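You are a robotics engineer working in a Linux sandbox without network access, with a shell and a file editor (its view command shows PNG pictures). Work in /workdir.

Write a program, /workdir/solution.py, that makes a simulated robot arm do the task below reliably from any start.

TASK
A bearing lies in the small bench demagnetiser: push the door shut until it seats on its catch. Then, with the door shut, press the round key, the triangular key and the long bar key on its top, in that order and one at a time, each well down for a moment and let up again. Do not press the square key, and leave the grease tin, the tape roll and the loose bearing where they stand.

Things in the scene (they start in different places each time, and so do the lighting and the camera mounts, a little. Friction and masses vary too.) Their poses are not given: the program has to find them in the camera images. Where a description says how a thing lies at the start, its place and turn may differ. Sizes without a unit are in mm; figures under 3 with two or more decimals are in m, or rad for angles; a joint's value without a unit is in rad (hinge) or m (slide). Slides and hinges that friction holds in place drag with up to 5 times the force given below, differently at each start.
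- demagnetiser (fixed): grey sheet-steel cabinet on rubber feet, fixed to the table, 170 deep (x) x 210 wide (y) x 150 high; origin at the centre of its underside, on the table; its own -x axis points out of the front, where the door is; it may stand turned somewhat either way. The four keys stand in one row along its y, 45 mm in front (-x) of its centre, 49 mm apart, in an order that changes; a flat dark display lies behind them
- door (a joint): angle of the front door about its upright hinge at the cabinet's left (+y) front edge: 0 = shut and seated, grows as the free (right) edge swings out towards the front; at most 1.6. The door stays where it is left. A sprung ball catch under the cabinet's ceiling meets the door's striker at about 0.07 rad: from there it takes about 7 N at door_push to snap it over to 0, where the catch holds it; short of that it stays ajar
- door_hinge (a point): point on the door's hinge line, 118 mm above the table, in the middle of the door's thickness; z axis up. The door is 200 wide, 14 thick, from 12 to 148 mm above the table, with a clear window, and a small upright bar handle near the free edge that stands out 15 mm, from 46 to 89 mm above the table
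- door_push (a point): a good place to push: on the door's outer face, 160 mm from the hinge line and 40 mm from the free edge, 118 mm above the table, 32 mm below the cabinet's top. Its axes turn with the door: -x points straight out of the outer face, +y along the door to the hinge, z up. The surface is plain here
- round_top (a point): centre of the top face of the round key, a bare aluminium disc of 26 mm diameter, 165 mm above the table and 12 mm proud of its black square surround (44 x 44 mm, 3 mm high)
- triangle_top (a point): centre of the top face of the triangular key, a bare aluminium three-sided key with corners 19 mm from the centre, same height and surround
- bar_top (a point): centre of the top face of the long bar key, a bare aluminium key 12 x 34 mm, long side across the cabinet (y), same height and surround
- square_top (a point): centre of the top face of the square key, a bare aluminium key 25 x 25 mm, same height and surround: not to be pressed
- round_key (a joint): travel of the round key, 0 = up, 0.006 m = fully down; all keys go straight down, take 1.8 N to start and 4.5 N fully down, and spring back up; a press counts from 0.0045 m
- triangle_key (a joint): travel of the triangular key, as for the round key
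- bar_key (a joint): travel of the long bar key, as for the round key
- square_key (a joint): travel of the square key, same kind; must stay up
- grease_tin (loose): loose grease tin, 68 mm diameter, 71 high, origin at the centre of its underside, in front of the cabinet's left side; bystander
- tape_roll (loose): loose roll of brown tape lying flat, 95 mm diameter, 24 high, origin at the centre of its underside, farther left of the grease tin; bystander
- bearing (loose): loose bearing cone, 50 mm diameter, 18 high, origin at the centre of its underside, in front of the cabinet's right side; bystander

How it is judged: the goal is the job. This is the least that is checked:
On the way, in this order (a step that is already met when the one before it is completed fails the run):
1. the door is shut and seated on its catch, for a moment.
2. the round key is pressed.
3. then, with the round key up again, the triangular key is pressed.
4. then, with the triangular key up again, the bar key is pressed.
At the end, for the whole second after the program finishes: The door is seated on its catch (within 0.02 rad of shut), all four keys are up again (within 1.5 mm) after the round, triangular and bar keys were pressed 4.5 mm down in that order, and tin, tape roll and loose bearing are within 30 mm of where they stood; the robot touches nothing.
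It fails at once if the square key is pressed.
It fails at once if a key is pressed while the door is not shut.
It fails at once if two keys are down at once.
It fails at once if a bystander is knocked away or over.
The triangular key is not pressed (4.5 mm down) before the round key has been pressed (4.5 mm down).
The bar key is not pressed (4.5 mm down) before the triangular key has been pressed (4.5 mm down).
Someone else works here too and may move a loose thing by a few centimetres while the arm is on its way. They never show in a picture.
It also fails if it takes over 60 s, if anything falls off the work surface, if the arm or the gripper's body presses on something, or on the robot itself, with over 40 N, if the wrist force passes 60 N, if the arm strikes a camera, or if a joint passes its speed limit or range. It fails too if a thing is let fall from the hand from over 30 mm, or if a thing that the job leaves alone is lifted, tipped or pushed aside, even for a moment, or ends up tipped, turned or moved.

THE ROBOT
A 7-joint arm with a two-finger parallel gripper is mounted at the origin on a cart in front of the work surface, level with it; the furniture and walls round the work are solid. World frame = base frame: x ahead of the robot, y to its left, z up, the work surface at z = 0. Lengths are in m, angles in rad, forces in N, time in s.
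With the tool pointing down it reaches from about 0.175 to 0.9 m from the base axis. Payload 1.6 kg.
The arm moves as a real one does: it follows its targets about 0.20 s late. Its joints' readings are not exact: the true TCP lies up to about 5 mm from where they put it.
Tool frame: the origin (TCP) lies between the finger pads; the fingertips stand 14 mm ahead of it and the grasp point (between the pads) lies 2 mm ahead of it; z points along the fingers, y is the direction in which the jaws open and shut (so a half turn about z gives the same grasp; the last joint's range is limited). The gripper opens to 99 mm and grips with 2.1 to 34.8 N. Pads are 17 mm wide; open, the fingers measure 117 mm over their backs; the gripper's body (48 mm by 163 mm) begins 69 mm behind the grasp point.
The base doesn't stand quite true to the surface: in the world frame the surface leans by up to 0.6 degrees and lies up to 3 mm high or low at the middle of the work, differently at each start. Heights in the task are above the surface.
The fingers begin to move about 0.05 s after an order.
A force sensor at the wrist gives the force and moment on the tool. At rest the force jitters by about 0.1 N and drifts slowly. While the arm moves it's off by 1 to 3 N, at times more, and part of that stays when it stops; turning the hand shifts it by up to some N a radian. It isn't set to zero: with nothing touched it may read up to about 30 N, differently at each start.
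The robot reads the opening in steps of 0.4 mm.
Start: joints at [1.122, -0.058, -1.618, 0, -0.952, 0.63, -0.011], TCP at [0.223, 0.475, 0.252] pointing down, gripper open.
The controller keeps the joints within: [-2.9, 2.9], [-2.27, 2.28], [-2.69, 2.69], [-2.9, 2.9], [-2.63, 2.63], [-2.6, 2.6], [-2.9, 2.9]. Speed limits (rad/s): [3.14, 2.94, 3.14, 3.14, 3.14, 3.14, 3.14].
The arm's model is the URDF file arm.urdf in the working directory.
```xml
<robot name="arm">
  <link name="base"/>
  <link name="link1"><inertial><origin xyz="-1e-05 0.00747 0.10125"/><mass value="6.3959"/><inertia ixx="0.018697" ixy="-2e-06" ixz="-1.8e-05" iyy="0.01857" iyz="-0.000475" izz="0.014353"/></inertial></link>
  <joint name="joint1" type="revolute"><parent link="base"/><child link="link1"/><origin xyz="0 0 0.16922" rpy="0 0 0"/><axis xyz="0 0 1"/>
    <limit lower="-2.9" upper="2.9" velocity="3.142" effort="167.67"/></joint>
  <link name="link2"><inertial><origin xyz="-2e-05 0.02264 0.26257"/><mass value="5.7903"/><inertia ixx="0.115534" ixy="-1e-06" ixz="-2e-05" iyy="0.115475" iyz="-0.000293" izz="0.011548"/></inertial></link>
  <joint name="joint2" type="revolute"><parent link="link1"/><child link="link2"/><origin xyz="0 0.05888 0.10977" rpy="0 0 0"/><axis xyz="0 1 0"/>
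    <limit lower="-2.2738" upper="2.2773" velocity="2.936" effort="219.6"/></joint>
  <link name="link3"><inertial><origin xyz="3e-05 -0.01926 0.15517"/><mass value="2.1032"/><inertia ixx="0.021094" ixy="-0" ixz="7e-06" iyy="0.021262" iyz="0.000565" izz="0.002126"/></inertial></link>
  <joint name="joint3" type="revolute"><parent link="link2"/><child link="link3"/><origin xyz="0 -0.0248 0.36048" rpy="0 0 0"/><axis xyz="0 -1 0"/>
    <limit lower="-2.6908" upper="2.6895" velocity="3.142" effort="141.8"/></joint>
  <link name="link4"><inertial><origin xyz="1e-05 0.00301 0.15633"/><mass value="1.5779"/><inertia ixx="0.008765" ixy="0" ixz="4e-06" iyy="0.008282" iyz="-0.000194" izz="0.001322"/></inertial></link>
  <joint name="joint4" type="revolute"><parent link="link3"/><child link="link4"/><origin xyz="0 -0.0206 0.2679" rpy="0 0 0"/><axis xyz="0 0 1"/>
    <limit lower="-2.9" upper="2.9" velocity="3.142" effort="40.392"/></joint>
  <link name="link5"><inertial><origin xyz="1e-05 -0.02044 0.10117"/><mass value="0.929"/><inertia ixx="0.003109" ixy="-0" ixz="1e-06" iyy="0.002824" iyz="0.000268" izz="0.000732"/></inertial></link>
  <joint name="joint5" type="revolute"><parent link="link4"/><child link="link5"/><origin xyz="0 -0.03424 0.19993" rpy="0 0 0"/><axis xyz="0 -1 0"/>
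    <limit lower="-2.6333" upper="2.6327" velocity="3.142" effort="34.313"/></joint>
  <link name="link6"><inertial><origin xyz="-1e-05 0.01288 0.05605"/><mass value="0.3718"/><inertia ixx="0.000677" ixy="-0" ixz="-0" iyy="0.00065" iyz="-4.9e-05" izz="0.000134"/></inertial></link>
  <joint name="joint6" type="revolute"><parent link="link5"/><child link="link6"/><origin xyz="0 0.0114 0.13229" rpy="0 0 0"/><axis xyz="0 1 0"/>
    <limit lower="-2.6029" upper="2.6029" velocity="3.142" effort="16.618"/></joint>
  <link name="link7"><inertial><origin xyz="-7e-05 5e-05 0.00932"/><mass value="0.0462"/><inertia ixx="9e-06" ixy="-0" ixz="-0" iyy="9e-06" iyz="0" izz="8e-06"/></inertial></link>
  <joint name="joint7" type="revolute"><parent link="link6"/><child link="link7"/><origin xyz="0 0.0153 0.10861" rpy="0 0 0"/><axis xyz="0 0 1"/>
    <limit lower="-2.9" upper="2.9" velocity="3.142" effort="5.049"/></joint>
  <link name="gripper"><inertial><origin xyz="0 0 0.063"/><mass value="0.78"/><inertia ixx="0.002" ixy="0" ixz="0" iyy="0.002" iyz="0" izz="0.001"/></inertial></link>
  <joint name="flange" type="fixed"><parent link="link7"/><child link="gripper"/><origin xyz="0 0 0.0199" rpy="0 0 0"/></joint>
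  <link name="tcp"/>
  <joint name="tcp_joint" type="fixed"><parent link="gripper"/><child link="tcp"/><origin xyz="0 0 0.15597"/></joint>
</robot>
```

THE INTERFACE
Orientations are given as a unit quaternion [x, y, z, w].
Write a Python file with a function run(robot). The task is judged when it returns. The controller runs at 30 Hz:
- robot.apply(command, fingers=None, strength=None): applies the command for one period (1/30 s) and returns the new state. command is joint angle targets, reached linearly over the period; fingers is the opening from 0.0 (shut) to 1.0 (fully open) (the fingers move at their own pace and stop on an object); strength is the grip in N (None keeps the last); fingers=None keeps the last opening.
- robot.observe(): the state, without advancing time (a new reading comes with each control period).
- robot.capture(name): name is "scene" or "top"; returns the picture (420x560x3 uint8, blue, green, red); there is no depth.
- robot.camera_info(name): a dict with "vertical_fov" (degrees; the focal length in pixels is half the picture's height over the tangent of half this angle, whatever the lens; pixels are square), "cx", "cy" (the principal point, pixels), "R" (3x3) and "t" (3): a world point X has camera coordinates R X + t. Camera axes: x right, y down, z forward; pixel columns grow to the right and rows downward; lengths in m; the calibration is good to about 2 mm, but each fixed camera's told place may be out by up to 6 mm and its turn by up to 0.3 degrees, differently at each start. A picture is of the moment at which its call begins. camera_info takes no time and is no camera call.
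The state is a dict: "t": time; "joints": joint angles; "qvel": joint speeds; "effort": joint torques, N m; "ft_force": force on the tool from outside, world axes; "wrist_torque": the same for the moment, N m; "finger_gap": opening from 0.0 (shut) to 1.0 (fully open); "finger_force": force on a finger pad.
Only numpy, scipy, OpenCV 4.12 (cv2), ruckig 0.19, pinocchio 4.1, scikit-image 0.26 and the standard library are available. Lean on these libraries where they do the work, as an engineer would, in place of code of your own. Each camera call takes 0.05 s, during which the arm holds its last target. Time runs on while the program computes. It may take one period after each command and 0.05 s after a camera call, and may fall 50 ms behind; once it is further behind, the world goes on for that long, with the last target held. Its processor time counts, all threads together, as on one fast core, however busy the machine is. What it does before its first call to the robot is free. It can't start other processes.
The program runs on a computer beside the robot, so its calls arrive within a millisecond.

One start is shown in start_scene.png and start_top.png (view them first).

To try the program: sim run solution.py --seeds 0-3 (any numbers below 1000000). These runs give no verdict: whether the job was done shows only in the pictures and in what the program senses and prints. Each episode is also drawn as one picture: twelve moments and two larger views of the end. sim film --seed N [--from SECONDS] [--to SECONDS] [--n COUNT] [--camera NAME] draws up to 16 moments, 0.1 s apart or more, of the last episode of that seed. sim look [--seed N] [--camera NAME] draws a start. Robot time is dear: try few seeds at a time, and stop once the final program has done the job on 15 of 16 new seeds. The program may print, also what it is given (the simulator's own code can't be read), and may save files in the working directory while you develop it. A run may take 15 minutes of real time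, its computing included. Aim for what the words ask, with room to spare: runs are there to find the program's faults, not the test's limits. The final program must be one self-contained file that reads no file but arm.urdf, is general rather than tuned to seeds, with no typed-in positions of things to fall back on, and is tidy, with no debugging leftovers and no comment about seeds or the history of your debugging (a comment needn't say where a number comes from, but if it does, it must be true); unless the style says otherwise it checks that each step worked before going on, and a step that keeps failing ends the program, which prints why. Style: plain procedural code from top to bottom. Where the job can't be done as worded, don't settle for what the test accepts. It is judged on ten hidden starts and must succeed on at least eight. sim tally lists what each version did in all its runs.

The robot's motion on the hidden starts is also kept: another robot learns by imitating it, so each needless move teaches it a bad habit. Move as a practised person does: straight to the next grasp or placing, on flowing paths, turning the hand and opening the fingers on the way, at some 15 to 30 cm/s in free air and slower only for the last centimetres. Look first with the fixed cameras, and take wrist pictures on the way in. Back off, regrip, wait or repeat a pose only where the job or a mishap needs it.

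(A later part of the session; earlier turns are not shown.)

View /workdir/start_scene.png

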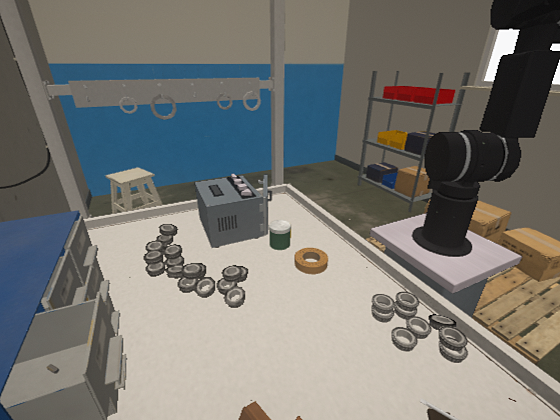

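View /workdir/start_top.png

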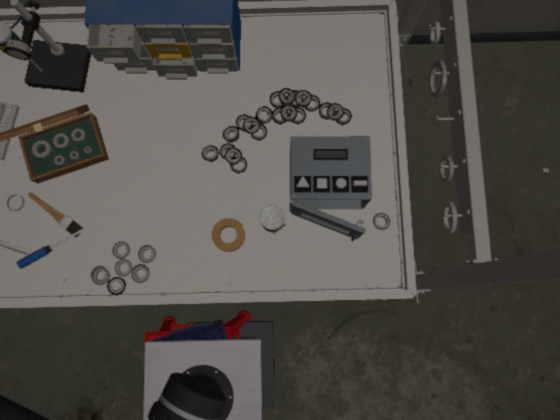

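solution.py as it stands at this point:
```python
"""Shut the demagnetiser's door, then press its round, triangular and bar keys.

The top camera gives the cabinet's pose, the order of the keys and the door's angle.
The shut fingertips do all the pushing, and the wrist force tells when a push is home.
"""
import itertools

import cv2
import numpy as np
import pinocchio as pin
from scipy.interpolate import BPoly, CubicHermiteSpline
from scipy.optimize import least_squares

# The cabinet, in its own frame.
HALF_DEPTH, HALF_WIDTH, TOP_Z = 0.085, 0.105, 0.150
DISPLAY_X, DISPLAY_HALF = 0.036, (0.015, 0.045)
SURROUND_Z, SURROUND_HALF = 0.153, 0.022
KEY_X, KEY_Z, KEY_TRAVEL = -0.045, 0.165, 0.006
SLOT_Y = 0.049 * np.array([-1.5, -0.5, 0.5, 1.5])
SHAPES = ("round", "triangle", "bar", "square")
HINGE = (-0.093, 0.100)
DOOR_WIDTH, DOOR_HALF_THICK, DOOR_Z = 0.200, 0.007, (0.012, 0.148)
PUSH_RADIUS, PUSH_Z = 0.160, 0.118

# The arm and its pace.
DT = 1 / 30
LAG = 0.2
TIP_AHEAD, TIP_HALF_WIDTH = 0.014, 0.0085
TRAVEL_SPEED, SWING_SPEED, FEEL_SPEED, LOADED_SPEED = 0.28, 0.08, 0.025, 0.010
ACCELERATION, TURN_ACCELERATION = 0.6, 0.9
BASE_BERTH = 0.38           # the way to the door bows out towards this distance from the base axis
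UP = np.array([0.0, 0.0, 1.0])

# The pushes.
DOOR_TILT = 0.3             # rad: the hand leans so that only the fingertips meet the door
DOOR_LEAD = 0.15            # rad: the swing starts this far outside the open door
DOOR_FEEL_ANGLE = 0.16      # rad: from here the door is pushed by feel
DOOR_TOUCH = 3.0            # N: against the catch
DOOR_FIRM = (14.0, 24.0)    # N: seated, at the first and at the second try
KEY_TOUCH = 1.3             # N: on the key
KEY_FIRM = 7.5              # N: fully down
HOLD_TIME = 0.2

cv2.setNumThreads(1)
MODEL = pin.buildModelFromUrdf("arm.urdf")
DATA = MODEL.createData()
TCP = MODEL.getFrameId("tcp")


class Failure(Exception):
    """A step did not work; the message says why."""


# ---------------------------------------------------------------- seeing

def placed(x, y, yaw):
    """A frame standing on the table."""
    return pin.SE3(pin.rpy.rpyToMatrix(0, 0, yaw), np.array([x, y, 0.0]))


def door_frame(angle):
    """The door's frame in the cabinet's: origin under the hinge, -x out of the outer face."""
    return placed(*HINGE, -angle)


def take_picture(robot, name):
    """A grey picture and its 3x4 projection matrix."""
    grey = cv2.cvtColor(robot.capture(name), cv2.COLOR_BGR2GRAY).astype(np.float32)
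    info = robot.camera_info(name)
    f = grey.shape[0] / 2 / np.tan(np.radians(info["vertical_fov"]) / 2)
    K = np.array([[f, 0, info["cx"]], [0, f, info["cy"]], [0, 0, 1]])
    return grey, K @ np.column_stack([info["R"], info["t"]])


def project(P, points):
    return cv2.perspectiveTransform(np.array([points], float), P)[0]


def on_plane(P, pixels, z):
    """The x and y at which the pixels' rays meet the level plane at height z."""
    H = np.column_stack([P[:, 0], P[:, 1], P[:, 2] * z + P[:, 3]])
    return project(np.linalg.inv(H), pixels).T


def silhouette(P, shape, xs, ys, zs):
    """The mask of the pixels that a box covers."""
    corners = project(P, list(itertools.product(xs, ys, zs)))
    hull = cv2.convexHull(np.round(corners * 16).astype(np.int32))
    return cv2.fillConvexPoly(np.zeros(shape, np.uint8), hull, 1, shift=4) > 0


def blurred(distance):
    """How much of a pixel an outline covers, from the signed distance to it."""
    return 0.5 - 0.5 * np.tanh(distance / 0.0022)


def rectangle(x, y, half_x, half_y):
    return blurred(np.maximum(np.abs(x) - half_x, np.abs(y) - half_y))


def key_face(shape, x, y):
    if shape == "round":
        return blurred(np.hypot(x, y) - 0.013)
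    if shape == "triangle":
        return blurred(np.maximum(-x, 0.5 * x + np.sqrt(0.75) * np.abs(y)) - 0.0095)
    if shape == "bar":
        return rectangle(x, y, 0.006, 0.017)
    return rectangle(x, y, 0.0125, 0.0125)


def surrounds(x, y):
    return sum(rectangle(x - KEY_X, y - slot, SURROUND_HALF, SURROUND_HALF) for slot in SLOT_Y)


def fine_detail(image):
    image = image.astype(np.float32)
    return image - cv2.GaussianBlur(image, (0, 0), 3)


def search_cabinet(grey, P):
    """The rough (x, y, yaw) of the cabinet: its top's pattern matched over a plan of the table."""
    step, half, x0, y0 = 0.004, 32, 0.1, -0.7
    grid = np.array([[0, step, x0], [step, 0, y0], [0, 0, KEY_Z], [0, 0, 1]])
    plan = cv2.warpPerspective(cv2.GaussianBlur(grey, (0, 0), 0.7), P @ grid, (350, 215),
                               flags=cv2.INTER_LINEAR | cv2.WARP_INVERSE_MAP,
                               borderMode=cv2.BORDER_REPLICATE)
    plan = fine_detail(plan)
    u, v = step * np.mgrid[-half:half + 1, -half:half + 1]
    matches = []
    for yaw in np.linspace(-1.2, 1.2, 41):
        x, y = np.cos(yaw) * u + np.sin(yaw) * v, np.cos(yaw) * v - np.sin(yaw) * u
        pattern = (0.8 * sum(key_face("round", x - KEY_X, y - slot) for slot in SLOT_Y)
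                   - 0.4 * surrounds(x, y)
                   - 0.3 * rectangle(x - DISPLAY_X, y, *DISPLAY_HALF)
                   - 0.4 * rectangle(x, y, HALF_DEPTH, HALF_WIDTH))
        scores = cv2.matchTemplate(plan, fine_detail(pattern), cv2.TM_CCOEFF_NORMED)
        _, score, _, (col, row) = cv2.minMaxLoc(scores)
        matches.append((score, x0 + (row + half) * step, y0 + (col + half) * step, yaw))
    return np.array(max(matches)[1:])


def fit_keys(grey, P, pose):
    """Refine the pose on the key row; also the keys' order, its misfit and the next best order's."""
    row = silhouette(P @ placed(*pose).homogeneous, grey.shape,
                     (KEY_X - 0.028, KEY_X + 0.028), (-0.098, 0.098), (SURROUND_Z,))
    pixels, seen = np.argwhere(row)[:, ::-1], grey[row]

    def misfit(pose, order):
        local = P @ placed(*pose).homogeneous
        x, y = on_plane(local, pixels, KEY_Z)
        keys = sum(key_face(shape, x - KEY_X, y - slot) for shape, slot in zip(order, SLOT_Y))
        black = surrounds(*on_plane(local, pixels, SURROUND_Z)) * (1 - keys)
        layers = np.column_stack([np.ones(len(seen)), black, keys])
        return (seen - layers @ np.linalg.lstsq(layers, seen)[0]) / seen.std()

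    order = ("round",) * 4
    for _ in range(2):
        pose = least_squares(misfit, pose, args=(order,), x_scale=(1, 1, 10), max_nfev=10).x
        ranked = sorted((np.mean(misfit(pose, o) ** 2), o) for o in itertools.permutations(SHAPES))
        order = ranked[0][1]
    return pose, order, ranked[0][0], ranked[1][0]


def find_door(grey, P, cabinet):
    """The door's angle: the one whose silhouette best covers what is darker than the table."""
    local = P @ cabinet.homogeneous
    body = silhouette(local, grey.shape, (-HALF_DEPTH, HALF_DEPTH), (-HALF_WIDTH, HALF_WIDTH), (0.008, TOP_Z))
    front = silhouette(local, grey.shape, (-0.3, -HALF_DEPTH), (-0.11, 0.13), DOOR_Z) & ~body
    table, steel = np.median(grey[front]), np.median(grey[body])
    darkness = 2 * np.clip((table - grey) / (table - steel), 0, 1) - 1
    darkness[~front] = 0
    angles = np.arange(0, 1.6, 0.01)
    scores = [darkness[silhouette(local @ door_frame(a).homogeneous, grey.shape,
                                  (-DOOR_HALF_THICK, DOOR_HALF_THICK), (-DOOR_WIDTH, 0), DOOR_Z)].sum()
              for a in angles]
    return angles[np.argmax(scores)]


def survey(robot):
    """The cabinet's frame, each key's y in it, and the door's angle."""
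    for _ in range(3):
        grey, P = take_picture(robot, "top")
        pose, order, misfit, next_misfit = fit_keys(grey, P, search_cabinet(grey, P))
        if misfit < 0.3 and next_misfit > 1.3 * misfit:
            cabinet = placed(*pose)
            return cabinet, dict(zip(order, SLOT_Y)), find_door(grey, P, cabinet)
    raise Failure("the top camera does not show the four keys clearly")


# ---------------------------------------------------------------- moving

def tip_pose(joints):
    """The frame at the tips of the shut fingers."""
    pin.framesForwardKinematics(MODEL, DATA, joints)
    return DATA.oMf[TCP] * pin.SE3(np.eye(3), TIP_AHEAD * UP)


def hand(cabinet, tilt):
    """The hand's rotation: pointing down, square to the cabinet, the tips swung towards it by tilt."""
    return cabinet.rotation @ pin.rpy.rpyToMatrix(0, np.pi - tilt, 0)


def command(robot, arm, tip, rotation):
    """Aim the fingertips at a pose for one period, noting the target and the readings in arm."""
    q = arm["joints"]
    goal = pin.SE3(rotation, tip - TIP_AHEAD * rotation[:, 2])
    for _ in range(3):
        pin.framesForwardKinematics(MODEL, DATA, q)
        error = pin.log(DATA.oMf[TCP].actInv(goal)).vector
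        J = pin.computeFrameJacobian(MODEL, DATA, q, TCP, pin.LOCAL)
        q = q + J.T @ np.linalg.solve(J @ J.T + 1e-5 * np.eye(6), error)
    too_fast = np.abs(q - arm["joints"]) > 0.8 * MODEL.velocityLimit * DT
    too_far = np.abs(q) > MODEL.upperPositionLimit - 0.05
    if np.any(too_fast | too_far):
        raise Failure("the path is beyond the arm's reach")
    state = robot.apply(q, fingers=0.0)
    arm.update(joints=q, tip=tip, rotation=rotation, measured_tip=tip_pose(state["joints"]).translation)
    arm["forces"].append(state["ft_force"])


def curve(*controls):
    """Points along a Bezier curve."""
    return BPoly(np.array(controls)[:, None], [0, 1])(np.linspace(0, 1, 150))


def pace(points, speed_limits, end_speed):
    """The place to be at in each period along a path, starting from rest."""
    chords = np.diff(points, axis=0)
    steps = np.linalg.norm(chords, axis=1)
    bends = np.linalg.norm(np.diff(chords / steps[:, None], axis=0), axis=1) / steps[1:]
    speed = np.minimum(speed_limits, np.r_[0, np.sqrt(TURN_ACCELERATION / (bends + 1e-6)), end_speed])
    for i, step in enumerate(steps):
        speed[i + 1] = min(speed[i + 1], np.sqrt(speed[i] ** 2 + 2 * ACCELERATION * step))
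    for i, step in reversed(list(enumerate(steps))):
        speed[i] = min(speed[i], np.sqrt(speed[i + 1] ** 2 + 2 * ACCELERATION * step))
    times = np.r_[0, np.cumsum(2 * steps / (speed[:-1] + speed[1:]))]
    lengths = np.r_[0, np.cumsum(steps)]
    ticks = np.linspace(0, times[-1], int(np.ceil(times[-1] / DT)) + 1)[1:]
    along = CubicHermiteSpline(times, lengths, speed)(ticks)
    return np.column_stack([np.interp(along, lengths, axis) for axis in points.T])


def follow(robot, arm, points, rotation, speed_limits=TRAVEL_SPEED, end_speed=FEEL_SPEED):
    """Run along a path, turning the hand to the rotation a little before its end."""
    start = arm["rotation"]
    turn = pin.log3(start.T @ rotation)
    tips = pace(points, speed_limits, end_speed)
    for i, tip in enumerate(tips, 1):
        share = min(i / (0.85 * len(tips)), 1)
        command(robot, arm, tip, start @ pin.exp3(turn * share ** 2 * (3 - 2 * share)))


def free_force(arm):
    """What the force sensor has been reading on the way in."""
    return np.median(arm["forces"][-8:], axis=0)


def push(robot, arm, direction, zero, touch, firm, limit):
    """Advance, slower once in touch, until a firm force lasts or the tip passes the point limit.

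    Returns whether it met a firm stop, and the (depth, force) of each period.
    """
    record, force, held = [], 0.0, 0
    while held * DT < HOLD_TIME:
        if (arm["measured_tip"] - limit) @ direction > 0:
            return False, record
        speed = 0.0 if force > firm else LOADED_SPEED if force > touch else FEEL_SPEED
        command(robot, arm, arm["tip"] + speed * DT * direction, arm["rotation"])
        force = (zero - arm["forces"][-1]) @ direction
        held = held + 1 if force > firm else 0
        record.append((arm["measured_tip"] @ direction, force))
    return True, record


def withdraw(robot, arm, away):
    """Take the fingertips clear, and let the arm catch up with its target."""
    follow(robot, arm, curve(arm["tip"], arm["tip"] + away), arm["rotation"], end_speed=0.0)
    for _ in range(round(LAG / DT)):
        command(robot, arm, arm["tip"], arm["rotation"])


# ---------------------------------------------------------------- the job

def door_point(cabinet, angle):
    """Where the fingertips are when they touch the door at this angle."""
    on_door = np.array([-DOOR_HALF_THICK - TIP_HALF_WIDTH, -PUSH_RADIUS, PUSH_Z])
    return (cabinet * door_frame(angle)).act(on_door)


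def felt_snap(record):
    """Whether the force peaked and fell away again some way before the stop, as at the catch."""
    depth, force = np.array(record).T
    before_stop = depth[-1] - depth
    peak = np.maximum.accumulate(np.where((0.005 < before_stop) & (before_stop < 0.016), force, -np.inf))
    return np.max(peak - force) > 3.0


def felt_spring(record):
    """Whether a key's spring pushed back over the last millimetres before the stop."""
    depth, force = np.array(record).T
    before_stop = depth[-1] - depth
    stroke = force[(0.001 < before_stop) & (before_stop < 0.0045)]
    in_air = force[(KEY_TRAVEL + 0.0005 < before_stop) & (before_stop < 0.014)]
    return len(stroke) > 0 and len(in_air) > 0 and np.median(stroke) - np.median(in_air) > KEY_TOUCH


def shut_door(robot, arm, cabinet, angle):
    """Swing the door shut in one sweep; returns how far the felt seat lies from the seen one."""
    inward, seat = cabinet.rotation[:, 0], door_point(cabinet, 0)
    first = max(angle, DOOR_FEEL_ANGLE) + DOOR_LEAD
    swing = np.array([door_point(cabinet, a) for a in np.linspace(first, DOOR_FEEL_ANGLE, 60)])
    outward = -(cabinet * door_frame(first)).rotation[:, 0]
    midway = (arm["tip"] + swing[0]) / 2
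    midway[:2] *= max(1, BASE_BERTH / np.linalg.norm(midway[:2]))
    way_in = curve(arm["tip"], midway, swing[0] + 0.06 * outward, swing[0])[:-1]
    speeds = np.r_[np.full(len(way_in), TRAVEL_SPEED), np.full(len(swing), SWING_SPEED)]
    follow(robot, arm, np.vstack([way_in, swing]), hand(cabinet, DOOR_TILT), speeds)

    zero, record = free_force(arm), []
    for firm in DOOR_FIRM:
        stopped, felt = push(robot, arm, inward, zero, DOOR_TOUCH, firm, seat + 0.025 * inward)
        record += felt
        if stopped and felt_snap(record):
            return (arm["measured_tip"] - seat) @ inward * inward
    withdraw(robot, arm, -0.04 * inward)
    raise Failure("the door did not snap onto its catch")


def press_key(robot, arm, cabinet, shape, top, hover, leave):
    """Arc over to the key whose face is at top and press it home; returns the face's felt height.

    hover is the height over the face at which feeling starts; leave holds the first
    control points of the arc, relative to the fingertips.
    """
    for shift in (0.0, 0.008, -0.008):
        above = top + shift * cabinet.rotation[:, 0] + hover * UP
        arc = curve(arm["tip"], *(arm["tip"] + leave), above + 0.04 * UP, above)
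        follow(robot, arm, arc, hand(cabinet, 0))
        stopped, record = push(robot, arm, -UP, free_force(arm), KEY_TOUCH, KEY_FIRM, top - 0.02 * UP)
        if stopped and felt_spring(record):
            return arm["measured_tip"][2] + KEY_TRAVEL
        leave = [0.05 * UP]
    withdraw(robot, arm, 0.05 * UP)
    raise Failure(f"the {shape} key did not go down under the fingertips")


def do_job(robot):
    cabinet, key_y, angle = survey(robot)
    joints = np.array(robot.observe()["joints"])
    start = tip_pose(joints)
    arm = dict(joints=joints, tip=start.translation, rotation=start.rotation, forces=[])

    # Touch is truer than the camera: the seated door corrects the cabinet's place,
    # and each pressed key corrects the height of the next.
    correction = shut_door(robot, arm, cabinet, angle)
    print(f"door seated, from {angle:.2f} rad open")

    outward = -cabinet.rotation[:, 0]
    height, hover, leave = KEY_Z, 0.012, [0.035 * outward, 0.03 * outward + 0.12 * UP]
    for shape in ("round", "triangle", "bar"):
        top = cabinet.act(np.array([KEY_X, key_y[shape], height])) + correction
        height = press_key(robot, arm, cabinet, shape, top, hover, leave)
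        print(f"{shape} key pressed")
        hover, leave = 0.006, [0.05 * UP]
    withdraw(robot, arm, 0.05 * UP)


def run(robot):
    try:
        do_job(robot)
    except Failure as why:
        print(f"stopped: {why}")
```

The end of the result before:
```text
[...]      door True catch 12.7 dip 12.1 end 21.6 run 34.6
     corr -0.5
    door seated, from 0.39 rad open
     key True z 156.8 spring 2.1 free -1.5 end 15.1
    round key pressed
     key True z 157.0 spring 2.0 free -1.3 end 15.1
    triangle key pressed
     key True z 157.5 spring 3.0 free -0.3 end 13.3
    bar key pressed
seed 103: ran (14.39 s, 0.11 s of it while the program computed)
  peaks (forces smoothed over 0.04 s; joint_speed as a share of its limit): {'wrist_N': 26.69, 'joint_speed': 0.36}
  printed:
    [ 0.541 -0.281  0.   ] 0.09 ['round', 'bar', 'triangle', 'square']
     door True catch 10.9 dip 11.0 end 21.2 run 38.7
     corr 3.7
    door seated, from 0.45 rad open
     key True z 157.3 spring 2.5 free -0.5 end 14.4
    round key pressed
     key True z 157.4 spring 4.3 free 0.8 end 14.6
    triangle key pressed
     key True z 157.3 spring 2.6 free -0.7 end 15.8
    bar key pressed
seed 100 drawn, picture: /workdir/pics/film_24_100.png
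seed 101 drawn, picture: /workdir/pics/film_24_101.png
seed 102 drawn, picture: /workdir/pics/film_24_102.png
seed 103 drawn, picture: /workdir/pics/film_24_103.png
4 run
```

```bash
cd /workdir; python3 - <<'E'
s=open('solution.py').read()
s=s.replace('''    cabinet, key_y, angle = survey(robot)
''','''    cabinet, key_y, angle = survey(robot)
    print(f"door {angle:.2f} rad open; keys from left to right: {', '.join(reversed(key_y))}")
''').replace('''print(f"door seated, from {angle:.2f} rad open")''','''print("door seated")''')
open('solution.py','w').write(s)
E
sed -n 1,55p solution.py; awk 'length>110' solution.py; sim run solution.py --seeds 2000-2007 | tee /tmp/r1
```

```text
"""Shut the demagnetiser's door, then press its round, triangular and bar keys.

The top camera gives the cabinet's pose, the order of the keys and the door's angle.
The shut fingertips do all the pushing, and the wrist force tells when a push is home.
"""
import itertools

import cv2
import numpy as np
import pinocchio as pin
from scipy.interpolate import BPoly, CubicHermiteSpline
from scipy.optimize import least_squares

# The cabinet, in its own frame.
HALF_DEPTH, HALF_WIDTH, TOP_Z = 0.085, 0.105, 0.150
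DISPLAY_X, DISPLAY_HALF = 0.036, (0.015, 0.045)
SURROUND_Z, SURROUND_HALF = 0.153, 0.022
KEY_X, KEY_Z, KEY_TRAVEL = -0.045, 0.165, 0.006
SLOT_Y = 0.049 * np.array([-1.5, -0.5, 0.5, 1.5])
SHAPES = ("round", "triangle", "bar", "square")
HINGE = (-0.093, 0.100)
DOOR_WIDTH, DOOR_HALF_THICK, DOOR_Z = 0.200, 0.007, (0.012, 0.148)
PUSH_RADIUS, PUSH_Z = 0.160, 0.118

# The arm and its pace.
DT = 1 / 30
LAG = 0.2
TIP_AHEAD, TIP_HALF_WIDTH = 0.014, 0.0085
TRAVEL_SPEED, SWING_SPEED, FEEL_SPEED, LOADED_SPEED = 0.28, 0.08, 0.025, 0.010
ACCELERATION, TURN_ACCELERATION = 0.6, 0.9
BASE_BERTH = 0.38           # the way to the door bows out towards this distance from the base axis
UP = np.array([0.0, 0.0, 1.0])

# The pushes.
DOOR_TILT = 0.3             # rad: the hand leans so that only the fingertips meet the door
DOOR_LEAD = 0.15            # rad: the swing starts this far outside the open door
DOOR_FEEL_ANGLE = 0.16      # rad: from here the door is pushed by feel
DOOR_TOUCH = 3.0            # N: against the catch
DOOR_FIRM = (14.0, 24.0)    # N: seated, at the first and at the second try
KEY_TOUCH = 1.3             # N: on the key
KEY_FIRM = 7.5              # N: fully down
HOLD_TIME = 0.2

cv2.setNumThreads(1)
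MODEL = pin.buildModelFromUrdf("arm.urdf")
DATA = MODEL.createData()
TCP = MODEL.getFrameId("tcp")


class Failure(Exception):
    """A step did not work; the message says why."""


# ---------------------------------------------------------------- seeing

seed 2000: ran (14.19 s, 0.11 s of it while the program computed)
  peaks (forces smoothed over 0.04 s; joint_speed as a share of its limit): {'wrist_N': 28.67, 'joint_speed': 0.33}
  printed:
    door 0.46 rad open; keys from left to right: round, bar, square, triangle
    door seated
    round key pressed
    triangle key pressed
    bar key pressed
seed 2001: ran (14.83 s, 0.12 s of it while the program computed)
  peaks (forces smoothed over 0.04 s; joint_speed as a share of its limit): {'wrist_N': 25.81, 'joint_speed': 0.33}
  printed:
    door 0.46 rad open; keys from left to right: triangle, square, round, bar
    door seated
    round key pressed
    triangle key pressed
    bar key pressed
seed 2002: ran (14.13 s, 0.12 s of it while the program computed)
  peaks (forces smoothed over 0.04 s; joint_speed as a share of its limit): {'wrist_N': 29.98, 'joint_speed': 0.33}
  printed:
    door 0.50 rad open; keys from left to right: triangle, bar, square, round
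    door seated
    round key pressed
    triangle key pressed
    bar key pressed
seed 2003: ran (14.66 s, 0.11 s of it while the program computed)
  peaks (forces smoothed over 0.04 s; joint_speed as a share of its limit): {'wrist_N': 26.5, 'joint_speed': 0.34}
  printed:
    door 0.39 rad open; keys from left to right: triangle, bar, square, round
    door seated
    round key pressed
    triangle key pressed
    bar key pressed
seed 2004: ran (13.62 s, 0.11 s of it while the program computed)
  peaks (forces smoothed over 0.04 s; joint_speed as a share of its limit): {'wrist_N': 29.33, 'joint_speed': 0.31}
  printed:
    door 0.25 rad open; keys from left to right: round, bar, triangle, square
    door seated
    round key pressed
    triangle key pressed
    bar key pressed
seed 2005: ran (14.19 s, 0.11 s of it while the program computed)
  peaks (forces smoothed over 0.04 s; joint_speed as a share of its limit): {'wrist_N': 28.32, 'joint_speed': 0.3}
  printed:
    door 0.30 rad open; keys from left to right: round, triangle, square, bar
    door seated
    round key pressed
    triangle key pressed
    bar key pressed
seed 2006: ran (14.59 s, 0.11 s of it while the program computed)
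  peaks (forces smoothed over 0.04 s; joint_speed as a share of its limit): {'wrist_N': 28.12, 'joint_speed': 0.29}
  printed:
    door 0.48 rad open; keys from left to right: round, bar, square, triangle
    door seated
    round key pressed
    triangle key pressed
    bar key pressed
seed 2007: ran (14.22 s, 0.11 s of it while the program computed)
  peaks (forces smoothed over 0.04 s; joint_speed as a share of its limit): {'wrist_N': 29.72, 'joint_speed': 0.29}
  printed:
    door 0.46 rad open; keys from left to right: round, triangle, bar, square
    door seated
    round key pressed
    triangle key pressed
    bar key pressed
seed 2000 drawn, picture: /workdir/pics/film_32_2000.png
seed 2001 drawn, picture: /workdir/pics/film_32_2001.png
seed 2002 drawn, picture: /workdir/pics/film_32_2002.png
seed 2003 drawn, picture: /workdir/pics/film_32_2003.png
seed 2004 drawn, picture: /workdir/pics/film_32_2004.png
seed 2005 drawn, picture: /workdir/pics/film_32_2005.png
seed 2006 drawn, picture: /workdir/pics/film_32_2006.png
seed 2007 drawn, picture: /workdir/pics/film_32_2007.png
8 run
```

```bash
cd /workdir; sim run solution.py --seeds 2008-2015 | tee /tmp/r2 | grep -v drawn
for s in $(seq 2000 2015); do sim look --seed $s --camera top | awk '{print $2}' | xargs -I{} cp {} /tmp/top_$s.png; done
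python3 - <<'E'
import cv2,numpy as np,glob
A=[];B=[]
for s in range(2000,2016):
    t=cv2.imread(f'/tmp/top_{s}.png');a=cv2.resize(t[110:280,190:420],None,fx=2,fy=2,interpolation=cv2.INTER_CUBIC)
    a=cv2.convertScaleAbs(a,alpha=1.5);cv2.putText(a,str(s),(5,20),0,.7,(0,0,255),2);A.append(a)
    f=cv2.imread(glob.glob(f'pics/film_*_{s}.png')[0])
    b=cv2.resize(f[675+140:675+330,600+180:600+400],None,fx=2,fy=2,interpolation=cv2.INTER_CUBIC)
    c=cv2.resize(f[675+118:675+308,203:450],(440,340),interpolation=cv2.INTER_CUBIC)
    cv2.putText(b,str(s),(5,20),0,.7,(0,0,255),2);B.append((b,c))
g=lambda L:np.vstack([np.hstack(L[4*r:4*r+4]) for r in range(4)])
cv2.imwrite('/tmp/A.png',g(A));cv2.imwrite('/tmp/B.png',g([b[0] for b in B]));cv2.imwrite('/tmp/C.png',g([b[1] for b in B]))
E
```

View /tmp/A.png

View /tmp/B.png

View /tmp/C.png

```text
seed 2008: ran (14.06 s, 0.11 s of it while the program computed)
  peaks (forces smoothed over 0.04 s; joint_speed as a share of its limit): {'wrist_N': 28.81, 'joint_speed': 0.29}
  printed:
    door 0.33 rad open; keys from left to right: round, square, triangle, bar
    door seated
    round key pressed
    triangle key pressed
    bar key pressed
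seed 2009: ran (14.53 s, 0.12 s of it while the program computed)
  peaks (forces smoothed over 0.04 s; joint_speed as a share of its limit): {'wrist_N': 24.37, 'joint_speed': 0.32}
  printed:
    door 0.34 rad open; keys from left to right: square, triangle, round, bar
    door seated
    round key pressed
    triangle key pressed
    bar key pressed
seed 2010: ran (14.3 s, 0.12 s of it while the program computed)
  peaks (forces smoothed over 0.04 s; joint_speed as a share of its limit): {'wrist_N': 28.77, 'joint_speed': 0.31}
  printed:
    door 0.45 rad open; keys from left to right: square, round, bar, triangle
    door seated
    round key pressed
    triangle key pressed
    bar key pressed
seed 2011: ran (14.36 s, 0.11 s of it while the program computed)
  peaks (forces smoothed over 0.04 s; joint_speed as a share of its limit): {'wrist_N': 26.89, 'joint_speed': 0.32}
  printed:
    door 0.38 rad open; keys from left to right: square, bar, round, triangle
    door seated
    round key pressed
    triangle key pressed
    bar key pressed
seed 2012: ran (14.09 s, 0.11 s of it while the program computed)
  peaks (forces smoothed over 0.04 s; joint_speed as a share of its limit): {'wrist_N': 28.82, 'joint_speed': 0.32}
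  printed:
    door 0.36 rad open; keys from left to right: triangle, round, bar, square
    door seated
    round key pressed
    triangle key pressed
    bar key pressed
seed 2013: ran (14.22 s, 0.11 s of it while the program computed)
  peaks (forces smoothed over 0.04 s; joint_speed as a share of its limit): {'wrist_N': 25.72, 'joint_speed': 0.35}
  printed:
    door 0.32 rad open; keys from left to right: round, triangle, square, bar
    door seated
    round key pressed
    triangle key pressed
    bar key pressed
seed 2014: ran (13.83 s, 0.12 s of it while the program computed)
  peaks (forces smoothed over 0.04 s; joint_speed as a share of its limit): {'wrist_N': 29.03, 'joint_speed': 0.29}
  printed:
    door 0.24 rad open; keys from left to right: square, round, triangle, bar
    door seated
    round key pressed
    triangle key pressed
    bar key pressed
seed 2015: ran (13.98 s, 0.1 s of it while the program computed)
  peaks (forces smoothed over 0.04 s; joint_speed as a share of its limit): {'wrist_N': 28.34, 'joint_speed': 0.32}
  printed:
    door 0.36 rad open; keys from left to right: bar, round, triangle, square
    door seated
    round key pressed
    triangle key pressed
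    bar key pressed
8 run
```

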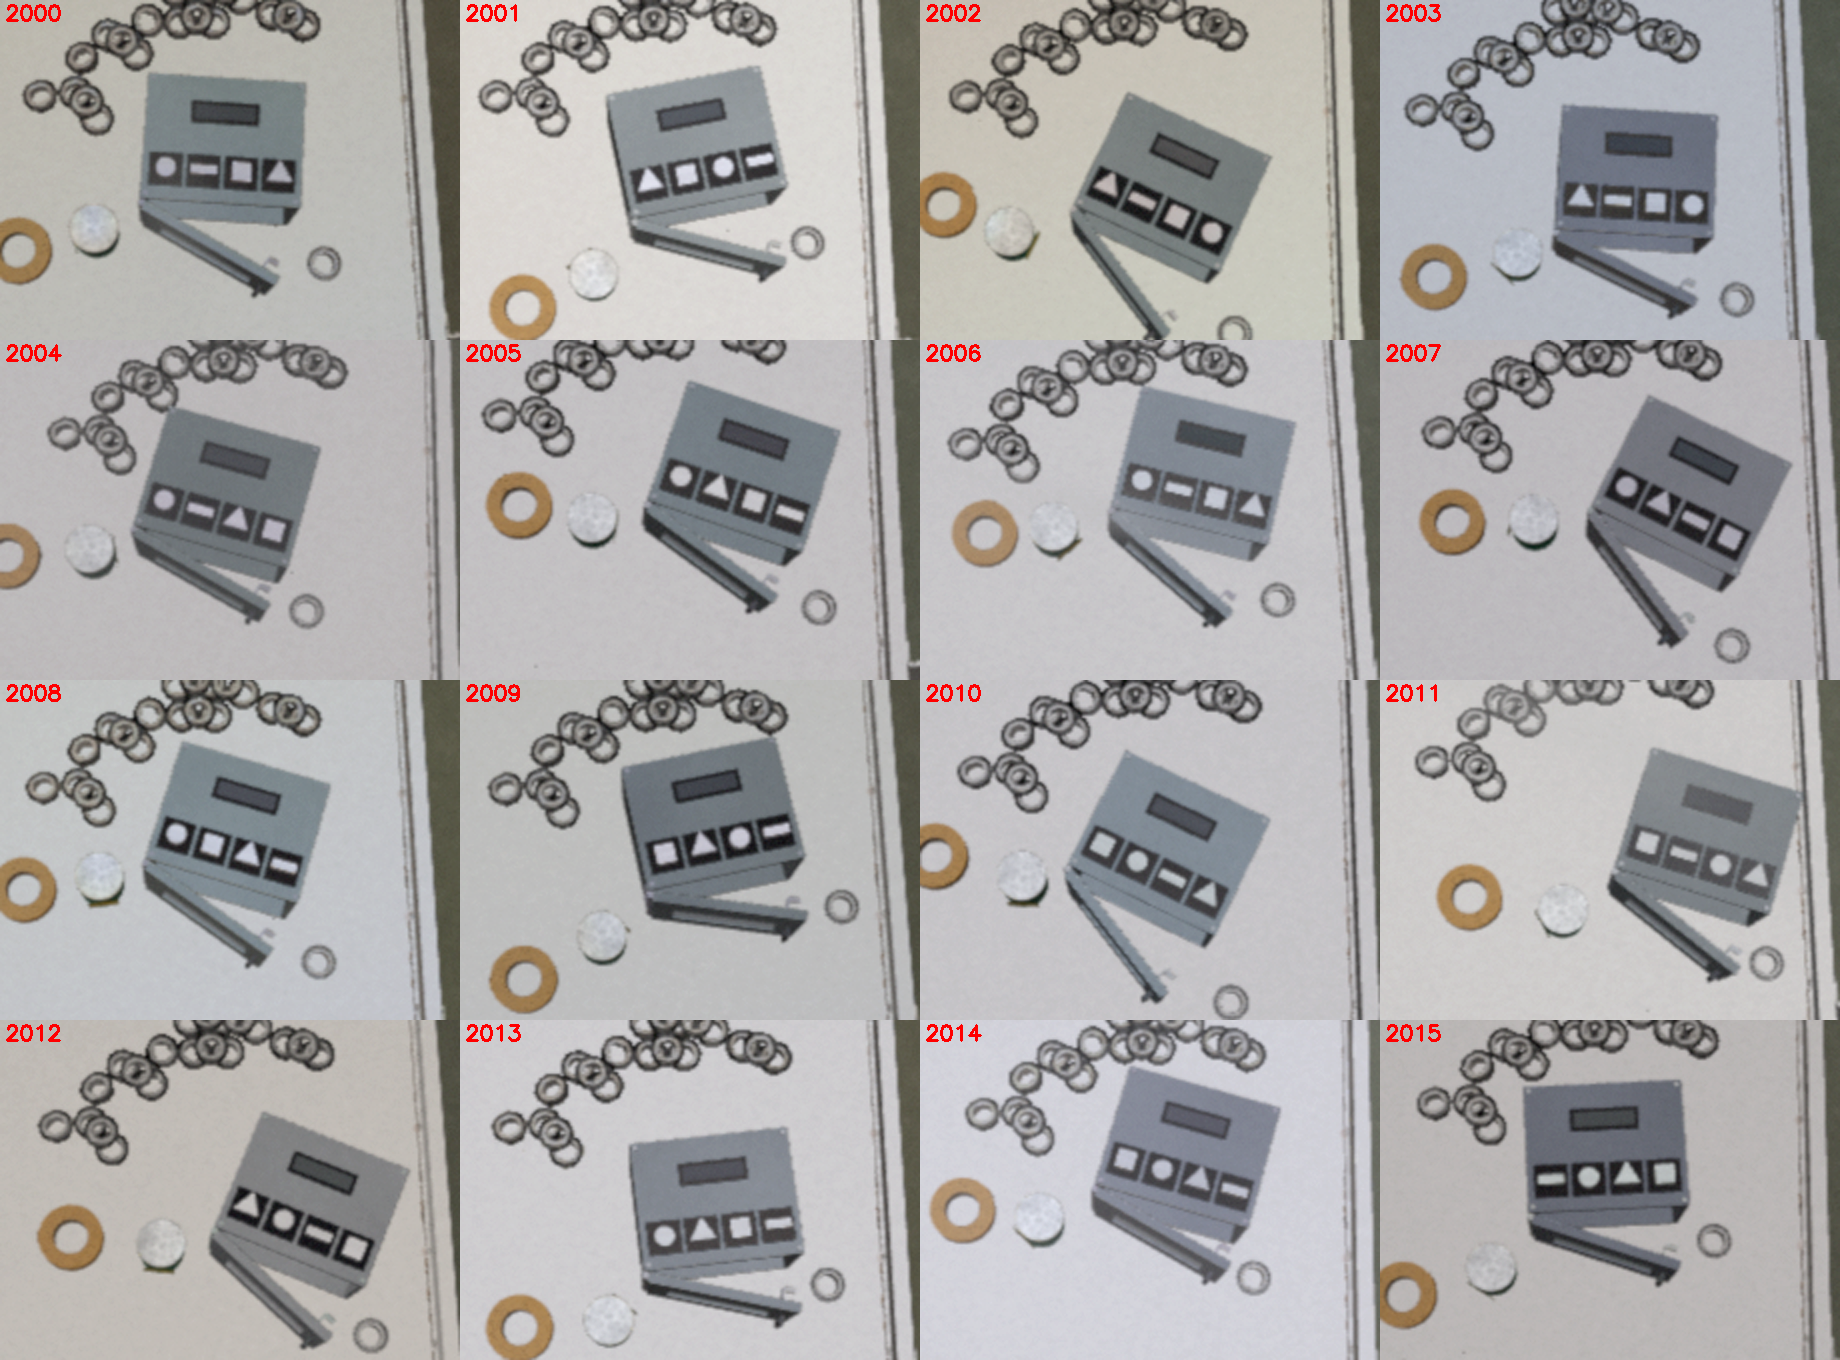

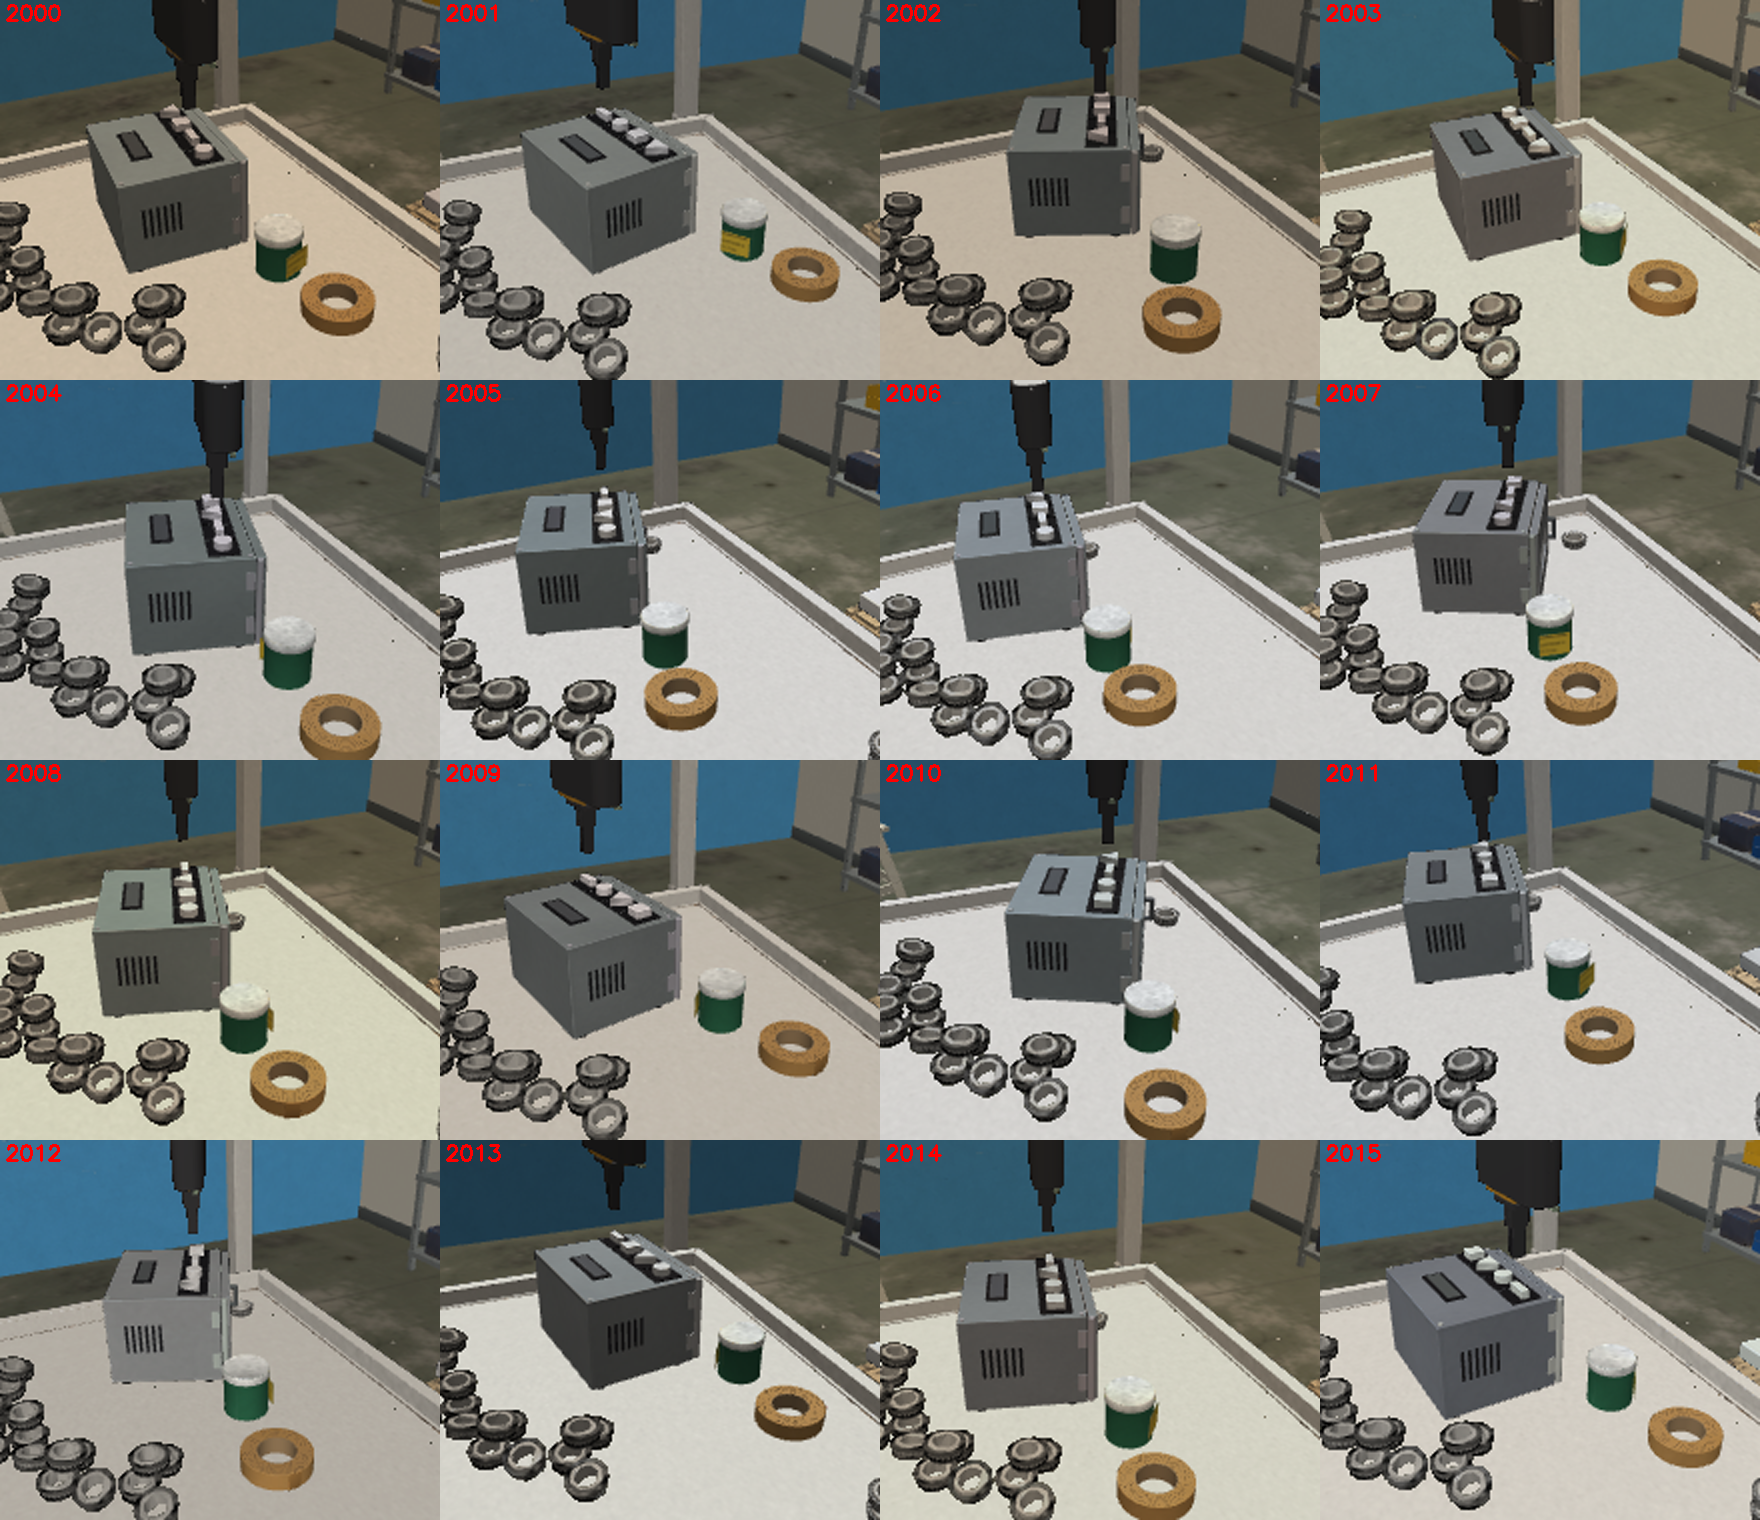

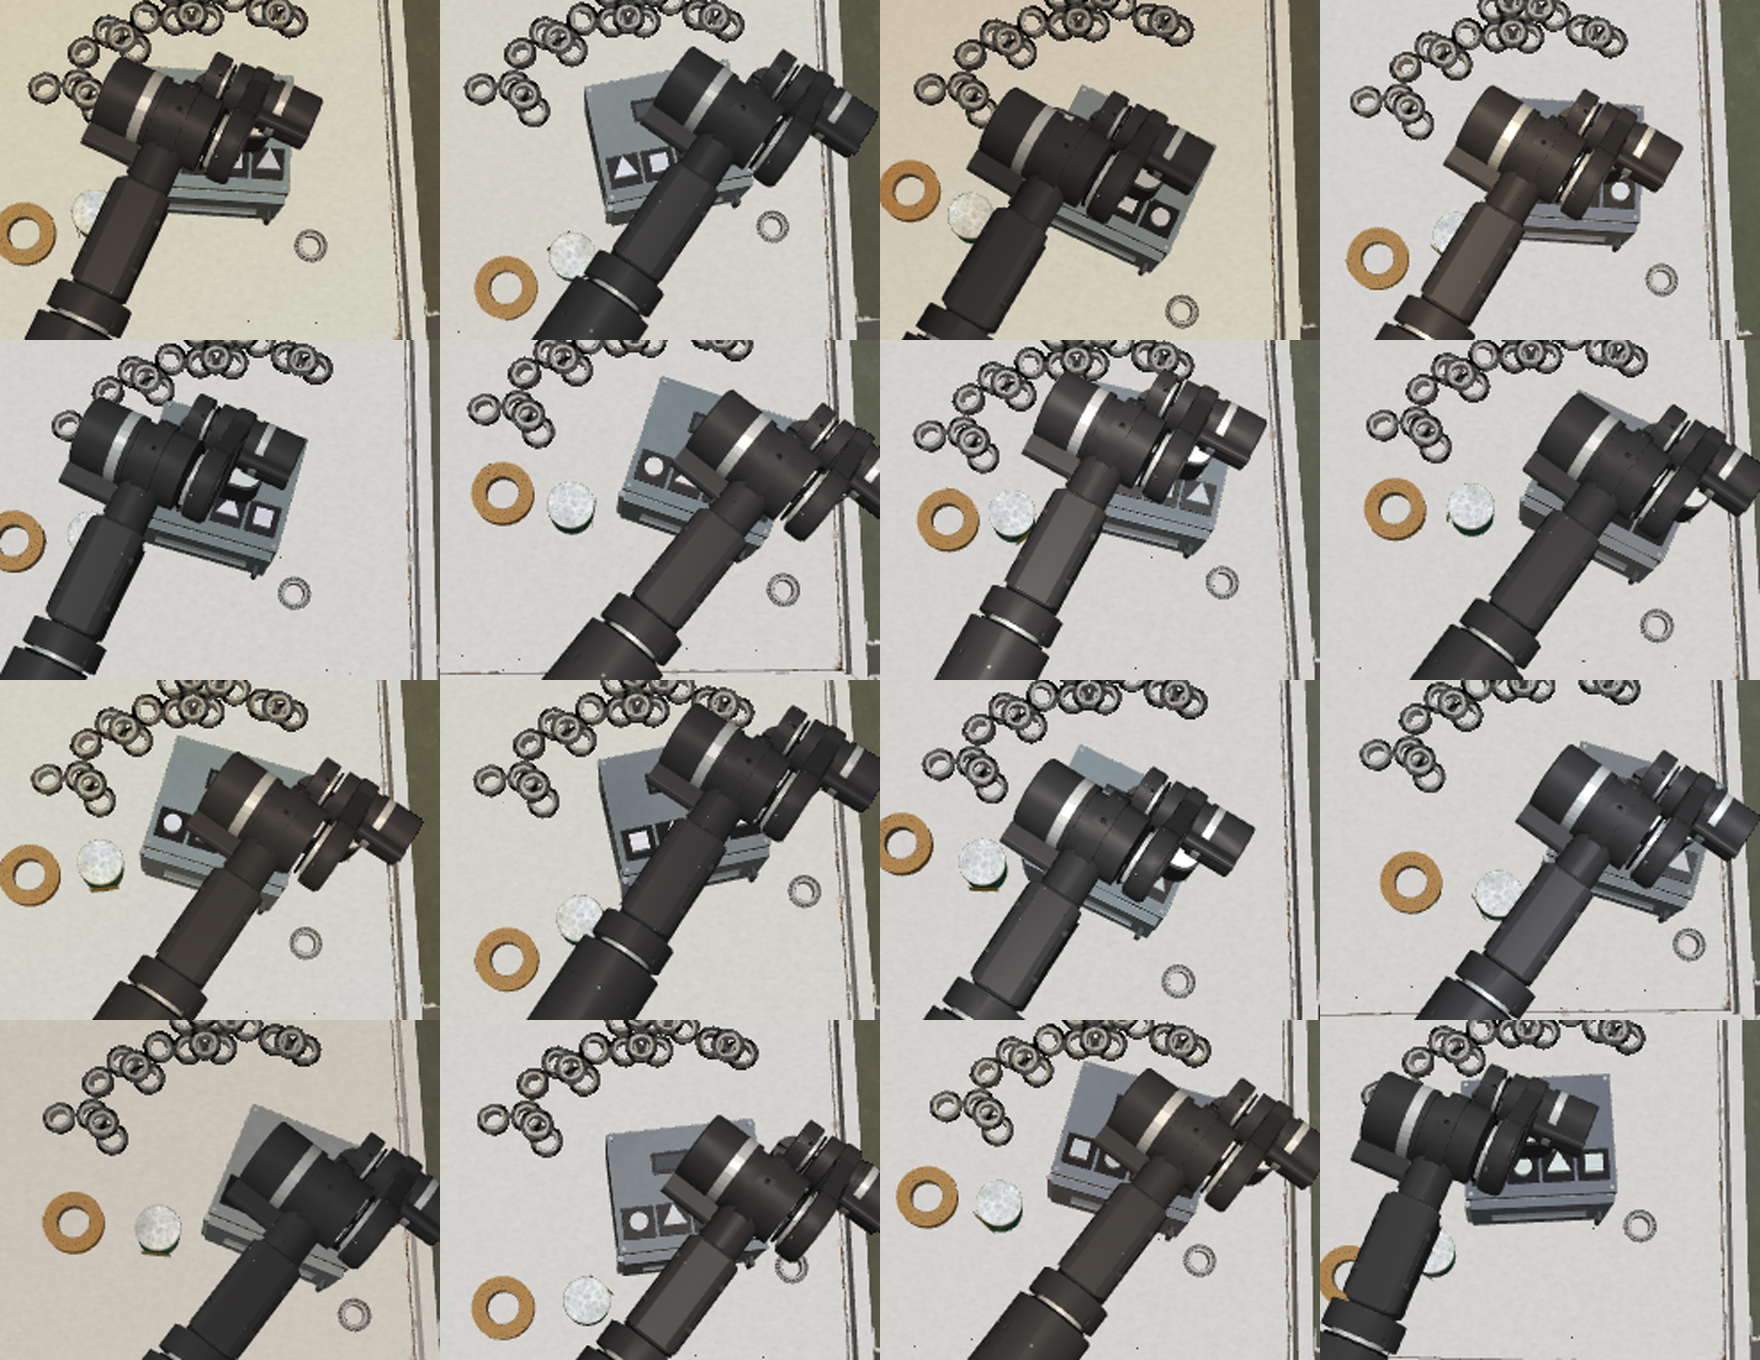

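```bash
cd /workdir; sim tally; grep -nE "pickle|LOG|seed|open\(" solution.py; wc -l solution.py
```

```text
version 1, dev/grab.py: 16 runs, on seeds 0-15; peak wrist force 0 N, highest fall 0 mm, largest shift of a thing to be left alone 0 mm
version 2, solution.py: 1 runs, on seeds 0; peak wrist force 26 N, highest fall 0 mm, largest shift of a thing to be left alone 0 mm
version 3, dev/logged.py: 3 runs, on seeds 9,12,14; peak wrist force 34 N, highest fall 0 mm, largest shift of a thing to be left alone 0 mm
version 4, dev/logged.py: 4 runs, on seeds 100-103; peak wrist force 30 N, highest fall 0 mm, largest shift of a thing to be left alone 0 mm
version 5, solution.py as it stands: 16 runs, on seeds 2000-2015; peak wrist force 30 N, highest fall 0 mm, largest shift of a thing to be left alone 0 mm
373 solution.py
```

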